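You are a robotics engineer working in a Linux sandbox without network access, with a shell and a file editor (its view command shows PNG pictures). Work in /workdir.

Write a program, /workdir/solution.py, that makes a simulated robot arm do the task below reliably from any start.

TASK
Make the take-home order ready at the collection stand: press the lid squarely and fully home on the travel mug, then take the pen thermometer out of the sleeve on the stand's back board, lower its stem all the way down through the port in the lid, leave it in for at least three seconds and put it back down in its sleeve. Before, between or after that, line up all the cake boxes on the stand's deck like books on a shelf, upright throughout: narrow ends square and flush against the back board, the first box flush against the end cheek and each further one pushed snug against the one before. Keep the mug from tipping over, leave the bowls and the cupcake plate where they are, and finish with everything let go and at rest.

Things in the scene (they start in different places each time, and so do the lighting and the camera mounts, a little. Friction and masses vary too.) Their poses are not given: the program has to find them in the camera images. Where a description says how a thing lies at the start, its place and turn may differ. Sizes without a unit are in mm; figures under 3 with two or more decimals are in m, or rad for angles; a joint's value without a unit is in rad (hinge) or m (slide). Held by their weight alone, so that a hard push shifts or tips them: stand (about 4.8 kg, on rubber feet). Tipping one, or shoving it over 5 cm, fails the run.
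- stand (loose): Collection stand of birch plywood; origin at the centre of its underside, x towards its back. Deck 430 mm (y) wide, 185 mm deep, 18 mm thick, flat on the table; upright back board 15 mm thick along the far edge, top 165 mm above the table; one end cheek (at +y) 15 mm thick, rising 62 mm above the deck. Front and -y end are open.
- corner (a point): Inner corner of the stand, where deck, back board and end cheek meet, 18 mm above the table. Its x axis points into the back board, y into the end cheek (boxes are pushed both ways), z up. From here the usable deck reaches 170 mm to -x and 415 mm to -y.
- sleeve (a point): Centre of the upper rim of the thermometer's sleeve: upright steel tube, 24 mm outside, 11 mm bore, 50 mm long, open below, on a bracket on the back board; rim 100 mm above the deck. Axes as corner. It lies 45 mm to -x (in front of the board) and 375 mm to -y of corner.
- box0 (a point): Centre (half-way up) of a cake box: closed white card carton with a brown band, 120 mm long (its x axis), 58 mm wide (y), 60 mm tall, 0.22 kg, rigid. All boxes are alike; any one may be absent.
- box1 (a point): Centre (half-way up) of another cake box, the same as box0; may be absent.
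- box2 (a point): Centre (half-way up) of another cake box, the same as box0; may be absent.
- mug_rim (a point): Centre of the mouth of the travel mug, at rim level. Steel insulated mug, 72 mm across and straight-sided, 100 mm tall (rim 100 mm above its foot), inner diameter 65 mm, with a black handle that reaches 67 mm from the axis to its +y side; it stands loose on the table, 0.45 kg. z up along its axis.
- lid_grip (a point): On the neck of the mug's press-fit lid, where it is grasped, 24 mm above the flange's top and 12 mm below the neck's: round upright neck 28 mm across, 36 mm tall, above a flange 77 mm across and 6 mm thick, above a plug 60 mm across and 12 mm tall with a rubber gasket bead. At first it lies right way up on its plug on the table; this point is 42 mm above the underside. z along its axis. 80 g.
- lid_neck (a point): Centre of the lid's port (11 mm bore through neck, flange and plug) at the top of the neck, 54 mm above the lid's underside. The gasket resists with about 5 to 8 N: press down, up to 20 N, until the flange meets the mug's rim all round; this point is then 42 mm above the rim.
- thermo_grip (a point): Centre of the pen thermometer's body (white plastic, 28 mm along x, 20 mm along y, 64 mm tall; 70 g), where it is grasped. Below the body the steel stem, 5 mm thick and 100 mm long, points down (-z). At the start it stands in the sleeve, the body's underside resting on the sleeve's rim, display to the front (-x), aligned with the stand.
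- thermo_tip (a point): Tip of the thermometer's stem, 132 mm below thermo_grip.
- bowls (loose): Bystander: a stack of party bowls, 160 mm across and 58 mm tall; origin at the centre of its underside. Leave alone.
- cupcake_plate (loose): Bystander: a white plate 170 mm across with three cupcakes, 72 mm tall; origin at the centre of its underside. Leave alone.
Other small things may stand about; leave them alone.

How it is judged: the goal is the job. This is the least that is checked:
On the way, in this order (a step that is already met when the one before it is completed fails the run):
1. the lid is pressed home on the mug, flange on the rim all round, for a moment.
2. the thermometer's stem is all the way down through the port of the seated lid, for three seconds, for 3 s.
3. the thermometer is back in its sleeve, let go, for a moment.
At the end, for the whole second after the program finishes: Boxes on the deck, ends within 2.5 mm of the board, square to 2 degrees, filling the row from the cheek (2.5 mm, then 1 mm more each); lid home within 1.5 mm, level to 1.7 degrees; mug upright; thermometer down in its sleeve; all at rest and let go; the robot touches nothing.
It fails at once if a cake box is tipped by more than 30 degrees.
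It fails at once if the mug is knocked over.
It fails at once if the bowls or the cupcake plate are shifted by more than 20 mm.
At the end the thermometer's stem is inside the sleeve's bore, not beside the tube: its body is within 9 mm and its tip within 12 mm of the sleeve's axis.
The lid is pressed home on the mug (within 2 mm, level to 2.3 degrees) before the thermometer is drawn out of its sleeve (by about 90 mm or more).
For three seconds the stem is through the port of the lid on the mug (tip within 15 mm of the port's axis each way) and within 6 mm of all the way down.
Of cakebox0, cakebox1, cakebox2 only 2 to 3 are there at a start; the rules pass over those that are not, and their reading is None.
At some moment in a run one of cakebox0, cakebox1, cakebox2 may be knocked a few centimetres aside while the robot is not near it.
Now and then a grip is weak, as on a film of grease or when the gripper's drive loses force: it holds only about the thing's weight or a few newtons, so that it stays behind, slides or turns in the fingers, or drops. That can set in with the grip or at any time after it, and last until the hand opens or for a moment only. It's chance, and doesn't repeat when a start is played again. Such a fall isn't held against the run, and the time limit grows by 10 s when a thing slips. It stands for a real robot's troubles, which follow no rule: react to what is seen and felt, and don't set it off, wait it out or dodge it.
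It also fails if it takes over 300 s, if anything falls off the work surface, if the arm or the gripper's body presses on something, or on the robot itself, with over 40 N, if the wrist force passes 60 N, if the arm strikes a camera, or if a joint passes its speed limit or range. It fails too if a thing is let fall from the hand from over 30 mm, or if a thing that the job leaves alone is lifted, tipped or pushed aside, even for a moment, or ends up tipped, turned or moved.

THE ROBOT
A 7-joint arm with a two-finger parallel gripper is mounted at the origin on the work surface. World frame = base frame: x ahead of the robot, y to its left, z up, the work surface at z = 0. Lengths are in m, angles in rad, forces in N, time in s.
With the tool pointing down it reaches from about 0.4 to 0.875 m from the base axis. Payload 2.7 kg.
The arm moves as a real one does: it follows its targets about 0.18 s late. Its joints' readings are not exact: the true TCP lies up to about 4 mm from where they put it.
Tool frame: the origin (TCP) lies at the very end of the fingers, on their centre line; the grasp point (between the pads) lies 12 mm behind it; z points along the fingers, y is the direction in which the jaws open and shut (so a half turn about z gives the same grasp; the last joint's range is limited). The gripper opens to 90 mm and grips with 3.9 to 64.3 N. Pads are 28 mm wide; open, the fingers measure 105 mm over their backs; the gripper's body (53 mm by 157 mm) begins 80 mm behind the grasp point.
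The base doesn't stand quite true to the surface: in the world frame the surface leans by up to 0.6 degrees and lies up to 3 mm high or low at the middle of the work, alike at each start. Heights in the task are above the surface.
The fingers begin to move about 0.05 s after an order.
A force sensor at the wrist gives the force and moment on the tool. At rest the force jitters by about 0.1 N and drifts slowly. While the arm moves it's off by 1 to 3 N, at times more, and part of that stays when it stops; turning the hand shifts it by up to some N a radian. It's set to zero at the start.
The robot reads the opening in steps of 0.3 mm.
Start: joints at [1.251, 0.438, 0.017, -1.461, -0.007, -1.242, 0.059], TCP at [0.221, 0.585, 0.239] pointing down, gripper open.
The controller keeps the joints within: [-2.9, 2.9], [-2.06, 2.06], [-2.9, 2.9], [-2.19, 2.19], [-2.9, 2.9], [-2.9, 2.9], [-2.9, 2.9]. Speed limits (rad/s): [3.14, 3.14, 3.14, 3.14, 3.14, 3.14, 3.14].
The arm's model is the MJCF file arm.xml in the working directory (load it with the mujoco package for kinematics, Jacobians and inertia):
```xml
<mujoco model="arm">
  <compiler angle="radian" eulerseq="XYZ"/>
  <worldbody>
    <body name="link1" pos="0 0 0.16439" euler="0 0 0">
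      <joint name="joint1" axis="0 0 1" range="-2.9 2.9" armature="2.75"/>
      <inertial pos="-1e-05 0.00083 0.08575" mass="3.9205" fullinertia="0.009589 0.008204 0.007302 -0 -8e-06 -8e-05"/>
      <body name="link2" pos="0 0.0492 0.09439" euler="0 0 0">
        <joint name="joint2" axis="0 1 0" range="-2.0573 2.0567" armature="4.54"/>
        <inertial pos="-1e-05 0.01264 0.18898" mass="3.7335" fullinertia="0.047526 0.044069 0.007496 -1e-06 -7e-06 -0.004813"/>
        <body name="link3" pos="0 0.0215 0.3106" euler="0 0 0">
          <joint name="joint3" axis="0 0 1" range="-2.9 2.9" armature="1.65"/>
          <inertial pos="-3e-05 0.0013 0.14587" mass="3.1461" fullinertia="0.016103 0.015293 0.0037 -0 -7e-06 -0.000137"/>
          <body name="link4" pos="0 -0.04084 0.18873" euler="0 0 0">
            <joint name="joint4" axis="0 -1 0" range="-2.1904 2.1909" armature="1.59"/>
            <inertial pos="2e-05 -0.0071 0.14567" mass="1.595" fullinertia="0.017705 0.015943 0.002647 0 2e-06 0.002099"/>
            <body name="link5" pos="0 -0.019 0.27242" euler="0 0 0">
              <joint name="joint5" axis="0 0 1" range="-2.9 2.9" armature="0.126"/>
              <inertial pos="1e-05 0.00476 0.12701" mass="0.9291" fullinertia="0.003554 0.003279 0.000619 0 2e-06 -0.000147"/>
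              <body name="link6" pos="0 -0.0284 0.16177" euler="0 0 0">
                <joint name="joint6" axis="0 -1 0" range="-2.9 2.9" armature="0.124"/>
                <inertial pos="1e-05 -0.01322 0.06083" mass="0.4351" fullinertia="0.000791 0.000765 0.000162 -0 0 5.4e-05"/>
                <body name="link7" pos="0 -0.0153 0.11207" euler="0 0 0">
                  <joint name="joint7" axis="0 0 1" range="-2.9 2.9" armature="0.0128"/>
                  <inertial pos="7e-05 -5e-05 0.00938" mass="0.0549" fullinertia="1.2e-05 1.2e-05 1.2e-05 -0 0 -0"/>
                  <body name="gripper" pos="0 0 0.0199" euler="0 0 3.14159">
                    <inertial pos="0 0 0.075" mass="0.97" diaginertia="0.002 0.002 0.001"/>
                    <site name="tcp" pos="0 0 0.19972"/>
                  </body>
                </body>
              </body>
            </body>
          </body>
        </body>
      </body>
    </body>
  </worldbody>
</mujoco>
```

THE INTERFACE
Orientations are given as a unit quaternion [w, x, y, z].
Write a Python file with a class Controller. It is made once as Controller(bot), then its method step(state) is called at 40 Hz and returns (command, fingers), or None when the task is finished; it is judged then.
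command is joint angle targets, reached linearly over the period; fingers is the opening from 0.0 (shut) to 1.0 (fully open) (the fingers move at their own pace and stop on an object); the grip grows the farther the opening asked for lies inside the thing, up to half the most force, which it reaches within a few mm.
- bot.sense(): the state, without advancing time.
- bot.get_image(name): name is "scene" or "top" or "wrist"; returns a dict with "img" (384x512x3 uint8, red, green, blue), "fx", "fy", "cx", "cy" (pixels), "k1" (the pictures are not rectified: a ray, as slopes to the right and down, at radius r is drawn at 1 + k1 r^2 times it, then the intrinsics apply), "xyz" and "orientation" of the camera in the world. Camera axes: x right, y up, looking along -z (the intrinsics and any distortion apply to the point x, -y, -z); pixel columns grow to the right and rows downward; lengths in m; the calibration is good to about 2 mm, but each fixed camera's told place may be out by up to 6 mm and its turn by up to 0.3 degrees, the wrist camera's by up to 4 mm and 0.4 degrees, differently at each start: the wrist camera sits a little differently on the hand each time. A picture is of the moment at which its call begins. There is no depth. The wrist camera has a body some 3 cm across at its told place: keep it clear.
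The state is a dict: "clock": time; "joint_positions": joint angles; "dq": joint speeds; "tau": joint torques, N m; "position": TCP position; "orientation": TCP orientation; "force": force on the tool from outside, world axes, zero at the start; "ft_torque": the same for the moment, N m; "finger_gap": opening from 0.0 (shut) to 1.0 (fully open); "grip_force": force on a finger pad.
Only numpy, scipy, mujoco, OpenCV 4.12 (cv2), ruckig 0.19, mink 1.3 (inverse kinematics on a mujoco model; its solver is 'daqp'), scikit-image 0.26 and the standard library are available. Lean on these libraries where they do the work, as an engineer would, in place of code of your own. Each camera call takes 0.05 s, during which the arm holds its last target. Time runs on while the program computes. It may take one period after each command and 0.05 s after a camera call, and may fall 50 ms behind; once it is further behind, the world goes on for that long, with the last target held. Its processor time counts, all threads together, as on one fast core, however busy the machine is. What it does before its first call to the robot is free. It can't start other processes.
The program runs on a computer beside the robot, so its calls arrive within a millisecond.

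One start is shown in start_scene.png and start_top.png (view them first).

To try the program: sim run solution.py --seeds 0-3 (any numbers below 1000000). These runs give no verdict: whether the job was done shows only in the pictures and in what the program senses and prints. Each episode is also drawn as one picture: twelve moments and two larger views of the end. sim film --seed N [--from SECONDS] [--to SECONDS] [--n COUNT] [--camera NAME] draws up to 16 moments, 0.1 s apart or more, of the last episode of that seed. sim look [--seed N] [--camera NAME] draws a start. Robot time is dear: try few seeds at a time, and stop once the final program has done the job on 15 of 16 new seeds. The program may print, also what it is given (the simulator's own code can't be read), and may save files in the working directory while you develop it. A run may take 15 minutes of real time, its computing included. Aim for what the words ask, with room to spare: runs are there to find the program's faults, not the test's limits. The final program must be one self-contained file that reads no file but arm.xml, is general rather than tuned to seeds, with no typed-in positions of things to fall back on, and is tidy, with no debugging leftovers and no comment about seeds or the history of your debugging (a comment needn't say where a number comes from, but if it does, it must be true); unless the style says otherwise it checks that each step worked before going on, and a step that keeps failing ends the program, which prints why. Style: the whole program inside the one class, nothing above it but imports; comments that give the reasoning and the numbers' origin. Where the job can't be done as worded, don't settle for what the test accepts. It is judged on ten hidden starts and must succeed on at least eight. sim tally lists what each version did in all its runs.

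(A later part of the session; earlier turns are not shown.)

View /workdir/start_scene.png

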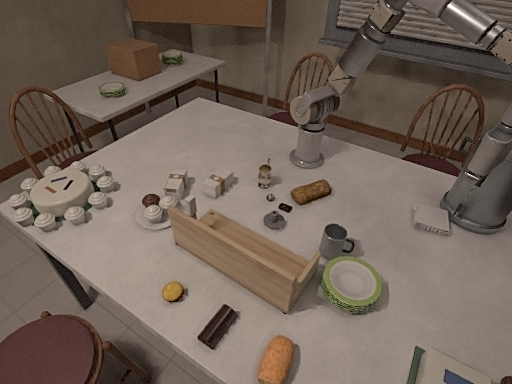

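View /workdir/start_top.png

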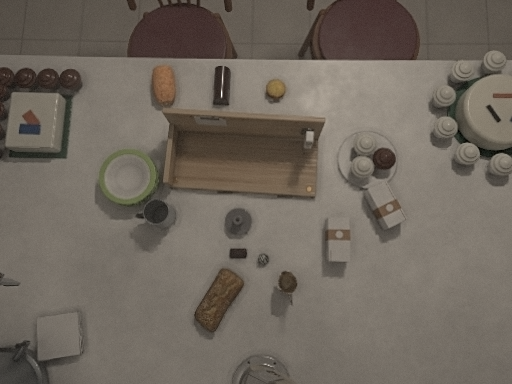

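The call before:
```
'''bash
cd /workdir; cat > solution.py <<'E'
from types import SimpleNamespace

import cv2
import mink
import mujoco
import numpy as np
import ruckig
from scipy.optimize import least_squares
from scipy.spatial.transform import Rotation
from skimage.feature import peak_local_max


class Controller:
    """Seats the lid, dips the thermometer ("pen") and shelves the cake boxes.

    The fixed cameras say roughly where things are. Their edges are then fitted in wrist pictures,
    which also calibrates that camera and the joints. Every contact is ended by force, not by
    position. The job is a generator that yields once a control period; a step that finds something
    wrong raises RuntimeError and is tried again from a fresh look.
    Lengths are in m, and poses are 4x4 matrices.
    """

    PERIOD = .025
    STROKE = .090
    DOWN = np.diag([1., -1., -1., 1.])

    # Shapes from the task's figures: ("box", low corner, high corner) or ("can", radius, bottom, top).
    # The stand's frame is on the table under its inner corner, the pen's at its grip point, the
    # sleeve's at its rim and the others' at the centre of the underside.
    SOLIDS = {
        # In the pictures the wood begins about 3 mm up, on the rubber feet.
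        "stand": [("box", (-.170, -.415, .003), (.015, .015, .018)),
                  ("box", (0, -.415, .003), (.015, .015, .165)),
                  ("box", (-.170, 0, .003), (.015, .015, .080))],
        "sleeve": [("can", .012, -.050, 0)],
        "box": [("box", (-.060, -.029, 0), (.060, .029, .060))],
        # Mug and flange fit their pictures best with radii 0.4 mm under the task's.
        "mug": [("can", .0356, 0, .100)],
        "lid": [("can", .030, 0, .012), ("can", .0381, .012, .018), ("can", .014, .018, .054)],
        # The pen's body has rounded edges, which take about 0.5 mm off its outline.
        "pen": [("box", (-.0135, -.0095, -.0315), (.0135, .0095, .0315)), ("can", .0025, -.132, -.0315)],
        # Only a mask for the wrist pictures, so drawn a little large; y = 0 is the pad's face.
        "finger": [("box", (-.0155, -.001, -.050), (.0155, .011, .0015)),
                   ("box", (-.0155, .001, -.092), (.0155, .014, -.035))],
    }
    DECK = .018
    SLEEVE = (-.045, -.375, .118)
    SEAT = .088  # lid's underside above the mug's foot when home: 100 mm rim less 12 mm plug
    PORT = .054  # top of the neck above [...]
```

```text
seed 0: stopped at 300.01 s: out of time (300.01 s, 3.89 s of it while the program computed)
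  peaks (forces smoothed over 0.04 s; joint_speed as a share of its limit): {'wrist_N': 16.36, 'joint_speed': 0.57}
  printed:
    DBG survey [-1.3107  2.4604  1.326 ] [ 0.     -1.2103 -0.4463 -1.0666  2.2711 -4.2715  0.    ] [-0.0075 -0.0019  1.    ] [('stand', array([ 0.7333,  0.1219, -0.0014]), 0.93), ('mug', array([ 0.3637,  0.3355, -0.0023]), 0.85), ('lid', array([ 0.4364,  0.127 , -0.0028]), 0.88)] [0.0014 0.0008]
    DBG hold lid [(0.8, array([ 0.0896, -0.3666,  0.    ]), 0.2), (0.91, array([-0.6995, -0.2877, -0.9827]), 0.5)] 32.14976856921567
    DBG hold lid [(0.92, array([-0.0265, -0.0692, -0.    ]), 0.1), (0.97, array([-0.5429, -0.0135, -0.7842]), 0.3)] 32.14954655530164
    DBG lid touched -0.0014895969619412378 proud -0.0005214183067034778 tilt 0.23567116735519275 0.9491525423728814
    DBG see pen [0.76, 0.69, 0.7] [0.0002 0.     0.032 ] -0.036007531193784706
    DBG hold pen [(0.97, array([-1.3276, -0.2566,  0.    ]), 0.0), (0.93, array([-0.    , -0.7719,  2.735 ]), 0.5)] 32.145153880119324
    DBG target lid 0.9876543209876543
    DBG pen rests True -0.0008534683963116185
    DBG hold pen [(0.95, array([ 0.0427, -0.0065,  0.    ]), 0.1), (0.94, array([ 0.002 ,  0.0604, -0.8945]), 0.2)] 32.14482128620148
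    DBG target sleeve 0.6041666666666666
    DBG pen rests True -4.795161613790899e-05
    DBG see pen [0.78, 0.59, 0.75] [ 0.0014 -0.0005  0.032 ] -0.036266215635398155
    DBG box [0.56, 0.99] [-0.2866 -0.2229  0.    ]
    DBG hold box [(0.85, array([-1.1027, -0.3574, -0.    ]), 0.2), (0.87, array([ 0.2102, -0.2909, -1.7733]), 0.5)] 32.104015946388245
    DBG hold box [(0.85, array([-0.009 ,  0.0598, -0.    ]), 0.1), (0.87, array([ 0.4864,  0.0309, -1.239 ]), 0.3)] 32.104859948158264
    DBG row before placing 0 -0.043000000000000003
    DBG box [0.88, 0.54] [-0.0638 -0.042   0.018 ]
    DBG row [3.6544] [13.1047] [0.0522] [0.88]
    DBG box [0.94, 0.65] [-0.0618 -0.0275  0.018 ]
    DBG row [1.7759] [-1.4738] [0.0486] [0.94]
    DBG box [0.94, 0.65] [-0.0618 -0.0275  0.018 ]
    DBG row [1.7865] [-1.4354] [0.0644] [0.94]
    DBG box [0.93, 0.71] [-0.0618 -0.0275  0.018 ]
    DBG row [1.8095] [-1.4249] [0.0708] [0.93]
    128.2 s, shelving the boxes, try 1: the row will not close up
    DBG box [0.99, 0.73] [-0.0616 -0.0275  0.018 ]
    DBG row [1.6738] [-1.4785] [0.0546] [0.99]
    DBG box [0.97, 0.57] [-0.4198 -0.4698  0.    ]
    DBG hold box [(0.85, array([-0.6741, -0.4105,  0.    ]), 0.2), (0.83, array([ 0.2922, -0.3025, -0.8929]), 0.6)] 32.109761238098145
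    DBG hold box [(0.85, array([0.0157, 0.0415, 0.    ]), 0.1), (0.85, array([ 0.3312,  0.0639, -0.2491]), 0.1)] 32.10909068584442
    DBG box [0.75, 0.44] [-0.0616 -0.0274  0.018 ]
    DBG row before placing 1 -0.10637277963325188
    DBG box [1.0, 0.73] [-0.0616 -0.0275  0.018 ]
    DBG box [0.99, 0.57] [-0.0625 -0.1059  0.018 ]
    DBG row [1.7104 2.6242] [-1.4567 19.0586] [0.077  0.1204] [1.0, 0.99]
    DBG box [0.63, 0.67] [-0.0617 -0.0297  0.018 ]
    DBG box [0.99, 0.71] [-0.0616 -0.0857  0.018 ]
    DBG box [0.36, 0.34] [-0.1231 -0.0491  0.018 ]
    DBG row [4.9563 1.6241] [ 0.0994 -1.1781] [2.3178 0.1406] [0.8, 0.99]
    DBG box [0.59, 0.67] [-0.0618 -0.0296  0.018 ]
    DBG box [1.0, 0.72] [-0.0615 -0.0857  0.018 ]
    DBG box [0.32, 0.35] [-0.1232 -0.0488  0.018 ]
    DBG row [5.0109 1.5987] [ 0.1091 -1.1258] [2.3796 0.1372] [0.8, 1.0]
    DBG box [0.63, 0.72] [-0.0617 -0.0296  0.018 ]
    DBG box [1.0, 0.73] [-0.0615 -0.0856  0.018 ]
    DBG box [0.37, 0.34] [-0.123  -0.0493  0.018 ]
    DBG row [4.9908 1.6168] [ 0.0693 -1.266 ] [2.3632 0.0986] [0.82, 1.0]
    212.4 s, shelving the boxes, try 2: the row will not close up
    DBG box [0.61, 0.68] [-0.0618 -0.0296  0.018 ]
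    DBG box [1.0, 0.69] [-0.0616 -0.0856  0.018 ]
    DBG box [0.37, 0.36] [-0.1231 -0.0491  0.018 ]
    DBG row [5.1442 1.5793] [ 0.0652 -1.4485] [2.3015 0.0151] [0.81, 1.0]
    DBG box [0.61, 0.72] [-0.0617 -0.0296  0.018 ]
    DBG box [1.0, 0.72] [-0.0615 -0.0855  0.018 ]
    DBG box [0.38, 0.37] [-0.123  -0.0494  0.018 ]
    DBG row [5.0931 1.5646] [ 0.2423 -1.3821] [2.3483 0.0738] [0.82, 1.0]
    DBG box [0.62, 0.71] [-0.0618 -0.0296  0.018 ]
    DBG box [1.0, 0.72] [-0.0615 -0.0856  0.018 ]
    DBG box [0.38, 0.38] [-0.1231 -0.0495  0.018 ]
    DBG row [5.068  1.5646] [ 0.105 -1.278] [2.3624 0.0601] [0.81, 1.0]
    DBG box [0.62, 0.72] [-0.0618 -0.0296  0.018 ]
    DBG box [1.0, 0.72] [-0.0616 -0.0857  0.018 ]
    DBG box [0.35, 0.34] [-0.1231 -0.0492  0.018 ]
    DBG row [4.9491 1.6238] [ 0.0298 -1.2303] [2.364  0.0733] [0.81, 1.0]
    279.1 s, shelving the boxes, try 3: the row will not close up
    DBG box [0.61, 0.69] [-0.0618 -0.0296  0.018 ]
    DBG box [1.0, 0.64] [-0.0616 -0.0856  0.018 ]
    DBG box [0.36, 0.36] [-0.1231 -0.0488  0.018 ]
    DBG row [5.1303 1.6031] [ 0.0462 -1.3933] [2.3921 0.0286] [0.79, 1.0]
seed 1: ran (275.37 s, 3.48 s of it while the program computed)
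  peaks (forces smoothed over 0.04 s; joint_speed as a share of its limit): {'wrist_N': 15.92, 'joint_speed': 0.57}
  printed:
    DBG survey [2.46   2.2274 0.9058] [ 0.     -0.4878  0.3914 -1.4799  2.6798 -2.553   0.    ] [-0.0042  0.0009  1.    ] [('stand', array([ 0.6929,  0.2139, -0.0037]), 0.95), ('mug', array([ 0.4274,  0.3689, -0.0039]), 0.87), ('lid', array([ 0.4324,  0.1099, -0.0042]), 0.83)] [0.001  0.0005]
    DBG hold lid [(0.88, array([ 0.0719, -0.0338,  0.    ]), 0.2), (0.94, array([-0.245 ,  0.1115, -0.4228]), 0.4)] 32.1503077862144
    DBG hold lid [(0.93, array([ 0.0281, -0.0519,  0.    ]), 0.1), (0.93, array([ 0.0786, -0.0018, -0.0254]), 0.2)] 32.149184703303035
    DBG lid touched -0.0003760238939783736 proud -0.0004604412516356071 tilt 0.5417160460684882 0.9482758620689655
    DBG see pen [0.68, 0.44, 0.71] [ 0.0001 -0.0006  0.032 ] -0.018472372166469686
    DBG hold pen [(1.0, array([-0.8201,  0.1186,  0.    ]), 0.1), (0.97, array([-0.    , -0.3939,  1.7996]), 0.4)] 32.14800953865051
    DBG target lid 1.0
    DBG pen rests True -6.119575233248797e-06
    DBG hold pen [(1.0, array([-0.0343, -0.0061,  0.    ]), 0.0), (1.0, array([ 0.    , -0.1243, -0.0143]), 0.2)] 32.14805245399475
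    DBG target sleeve 0.5625
    DBG pen rests True -3.8110291329274126e-05
    DBG see pen [0.69, 0.46, 0.67] [ 0.0009 -0.0011  0.032 ] -0.02010793558757642
    DBG box [0.56, 1.0] [-0.291  -0.3929  0.    ]
    DBG hold box [(0.85, array([-0.9625, -0.7812,  0.    ]), 0.2), (0.85, array([ 0.5566, -0.6489, -1.6749]), 0.7)] 32.11415469646454
    DBG hold box [(0.84, array([-0.0053, -0.0092,  0.    ]), 0.1), (0.85, array([ 0.6455, -0.004 , -1.6096]), 0.3)] 32.114739418029785
    DBG row before placing 0 -0.043000000000000003
    DBG box [0.68, 1.0] [-0.0865 -0.0432  0.018 ]
    DBG box [0.32, 0.32] [-0.0369 -0.0112  0.018 ]
    DBG row [4.8669] [13.4791] [0.2898] [1.0]
    DBG box [0.79, 0.99] [-0.0835 -0.024   0.018 ]
    DBG row [1.7295] [-1.3444] [0.1621] [0.99]
    DBG box [0.73, 0.99] [-0.0836 -0.0239  0.018 ]
    DBG row [1.7039] [-1.3618] [0.1154] [0.99]
    DBG box [0.74, 0.98] [-0.0836 -0.024   0.018 ]
    DBG row [1.7163] [-1.4055] [0.111] [0.98]
    127.9 s, shelving the boxes, try 1: the row will not close up
    DBG box [0.74, 1.0] [-0.0835 -0.0239  0.018 ]
    DBG row [1.7155] [-1.3719] [0.1067] [1.0]
    DBG box [0.77, 1.0] [-0.0836 -0.0239  0.018 ]
    DBG row [1.7325] [-1.4033] [0.1161] [1.0]
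    DBG box [0.72, 0.96] [-0.0836 -0.0239  0.018 ]
    DBG row [1.7581] [-1.3776] [0.13] [0.96]
    DBG box [0.76, 1.0] [-0.0835 -0.024   0.018 ]
    DBG row [1.7431] [-1.3551] [0.1257] [1.0]
    174.9 s, shelving the boxes, try 2: the row will not close up
    DBG box [0.75, 1.0] [-0.0836 -0.024   0.018 ]
    DBG row [1.6655] [-1.3782] [0.1212] [1.0]
    DBG box [0.57, 0.82] [-0.3697 -0.5369 -0.    ]
    DBG hold box [(0.58, array([-0.0945, -0.8209,  0.    ]), 0.2), (0.78, array([-4.0344, -0.1555,  1.9534]), 5.1)] 32.13079869747162
    DBG hold box [(0.78, array([ 0.0254, -0.0535,  0.    ]), 4.9), (0.79, array([-0.787 ,  0.0451, -0.2227]), 5.5)] 32.13044285774231
    DBG box [0.58, 0.75] [-0.083  -0.0237  0.018 ]
    DBG row before placing 1 -0.10556676164665667
    DBG box [0.72, 0.57] [-0.0599 -0.1062  0.018 ]
    DBG box [0.77, 1.0] [-0.0834 -0.024   0.018 ]
    DBG row [1.6749 0.8057] [-1.3935 22.0945] [0.1354 0.3925] [1.0, 0.89]
    DBG box [0.72, 0.47] [-0.0598 -0.0874  0.018 ]
    DBG box [0.72, 0.97] [-0.0835 -0.0239  0.018 ]
    DBG row [1.713  0.8896] [-1.4174  5.4891] [0.0914 0.2875] [0.97, 0.96]
    DBG box [0.72, 0.51] [-0.0599 -0.0875  0.018 ]
    DBG box [0.73, 0.99] [-0.0836 -0.0239  0.018 ]
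    DBG row [1.702  1.1121] [-1.4239  5.5284] [0.1075 0.3196] [0.99, 0.93]
    DBG box [0.72, 0.54] [-0.0597 -0.0874  0.018 ]
    DBG box [0.73, 1.0] [-0.0834 -0.0239  0.018 ]
    DBG row [1.6495 0.7693] [-1.4245  5.7823] [0.079  0.3194] [1.0, 0.96]
    247.8 s, shelving the boxes, try 3: the row will not close up
    DBG box [0.63, 0.52] [-0.0594 -0.0854  0.018 ]
    DBG box [0.74, 1.0] [-0.0836 -0.0239  0.018 ]
    DBG row [1.681  2.2037] [-1.3934 -0.5313] [0.093  2.4321] [1.0, 0.73]
    DBG box [0.85, 0.5] [-0.0595 -0.0875  0.018 ]
    DBG box [0.73, 0.99] [-0.0834 -0.0239  0.018 ]
    DBG row [ 1.6694 -0.4486] [-1.4284  0.5492] [0.0797 0.074 ] [0.99, 0.85]
    Done.
    log 43702
seed 0 drawn, picture: /workdir/pics/film_32_0.png
seed 1 drawn, picture: /workdir/pics/film_32_1.png
2 run

real	8m45.760s
user	0m0.062s
sys	0m0.011s
```

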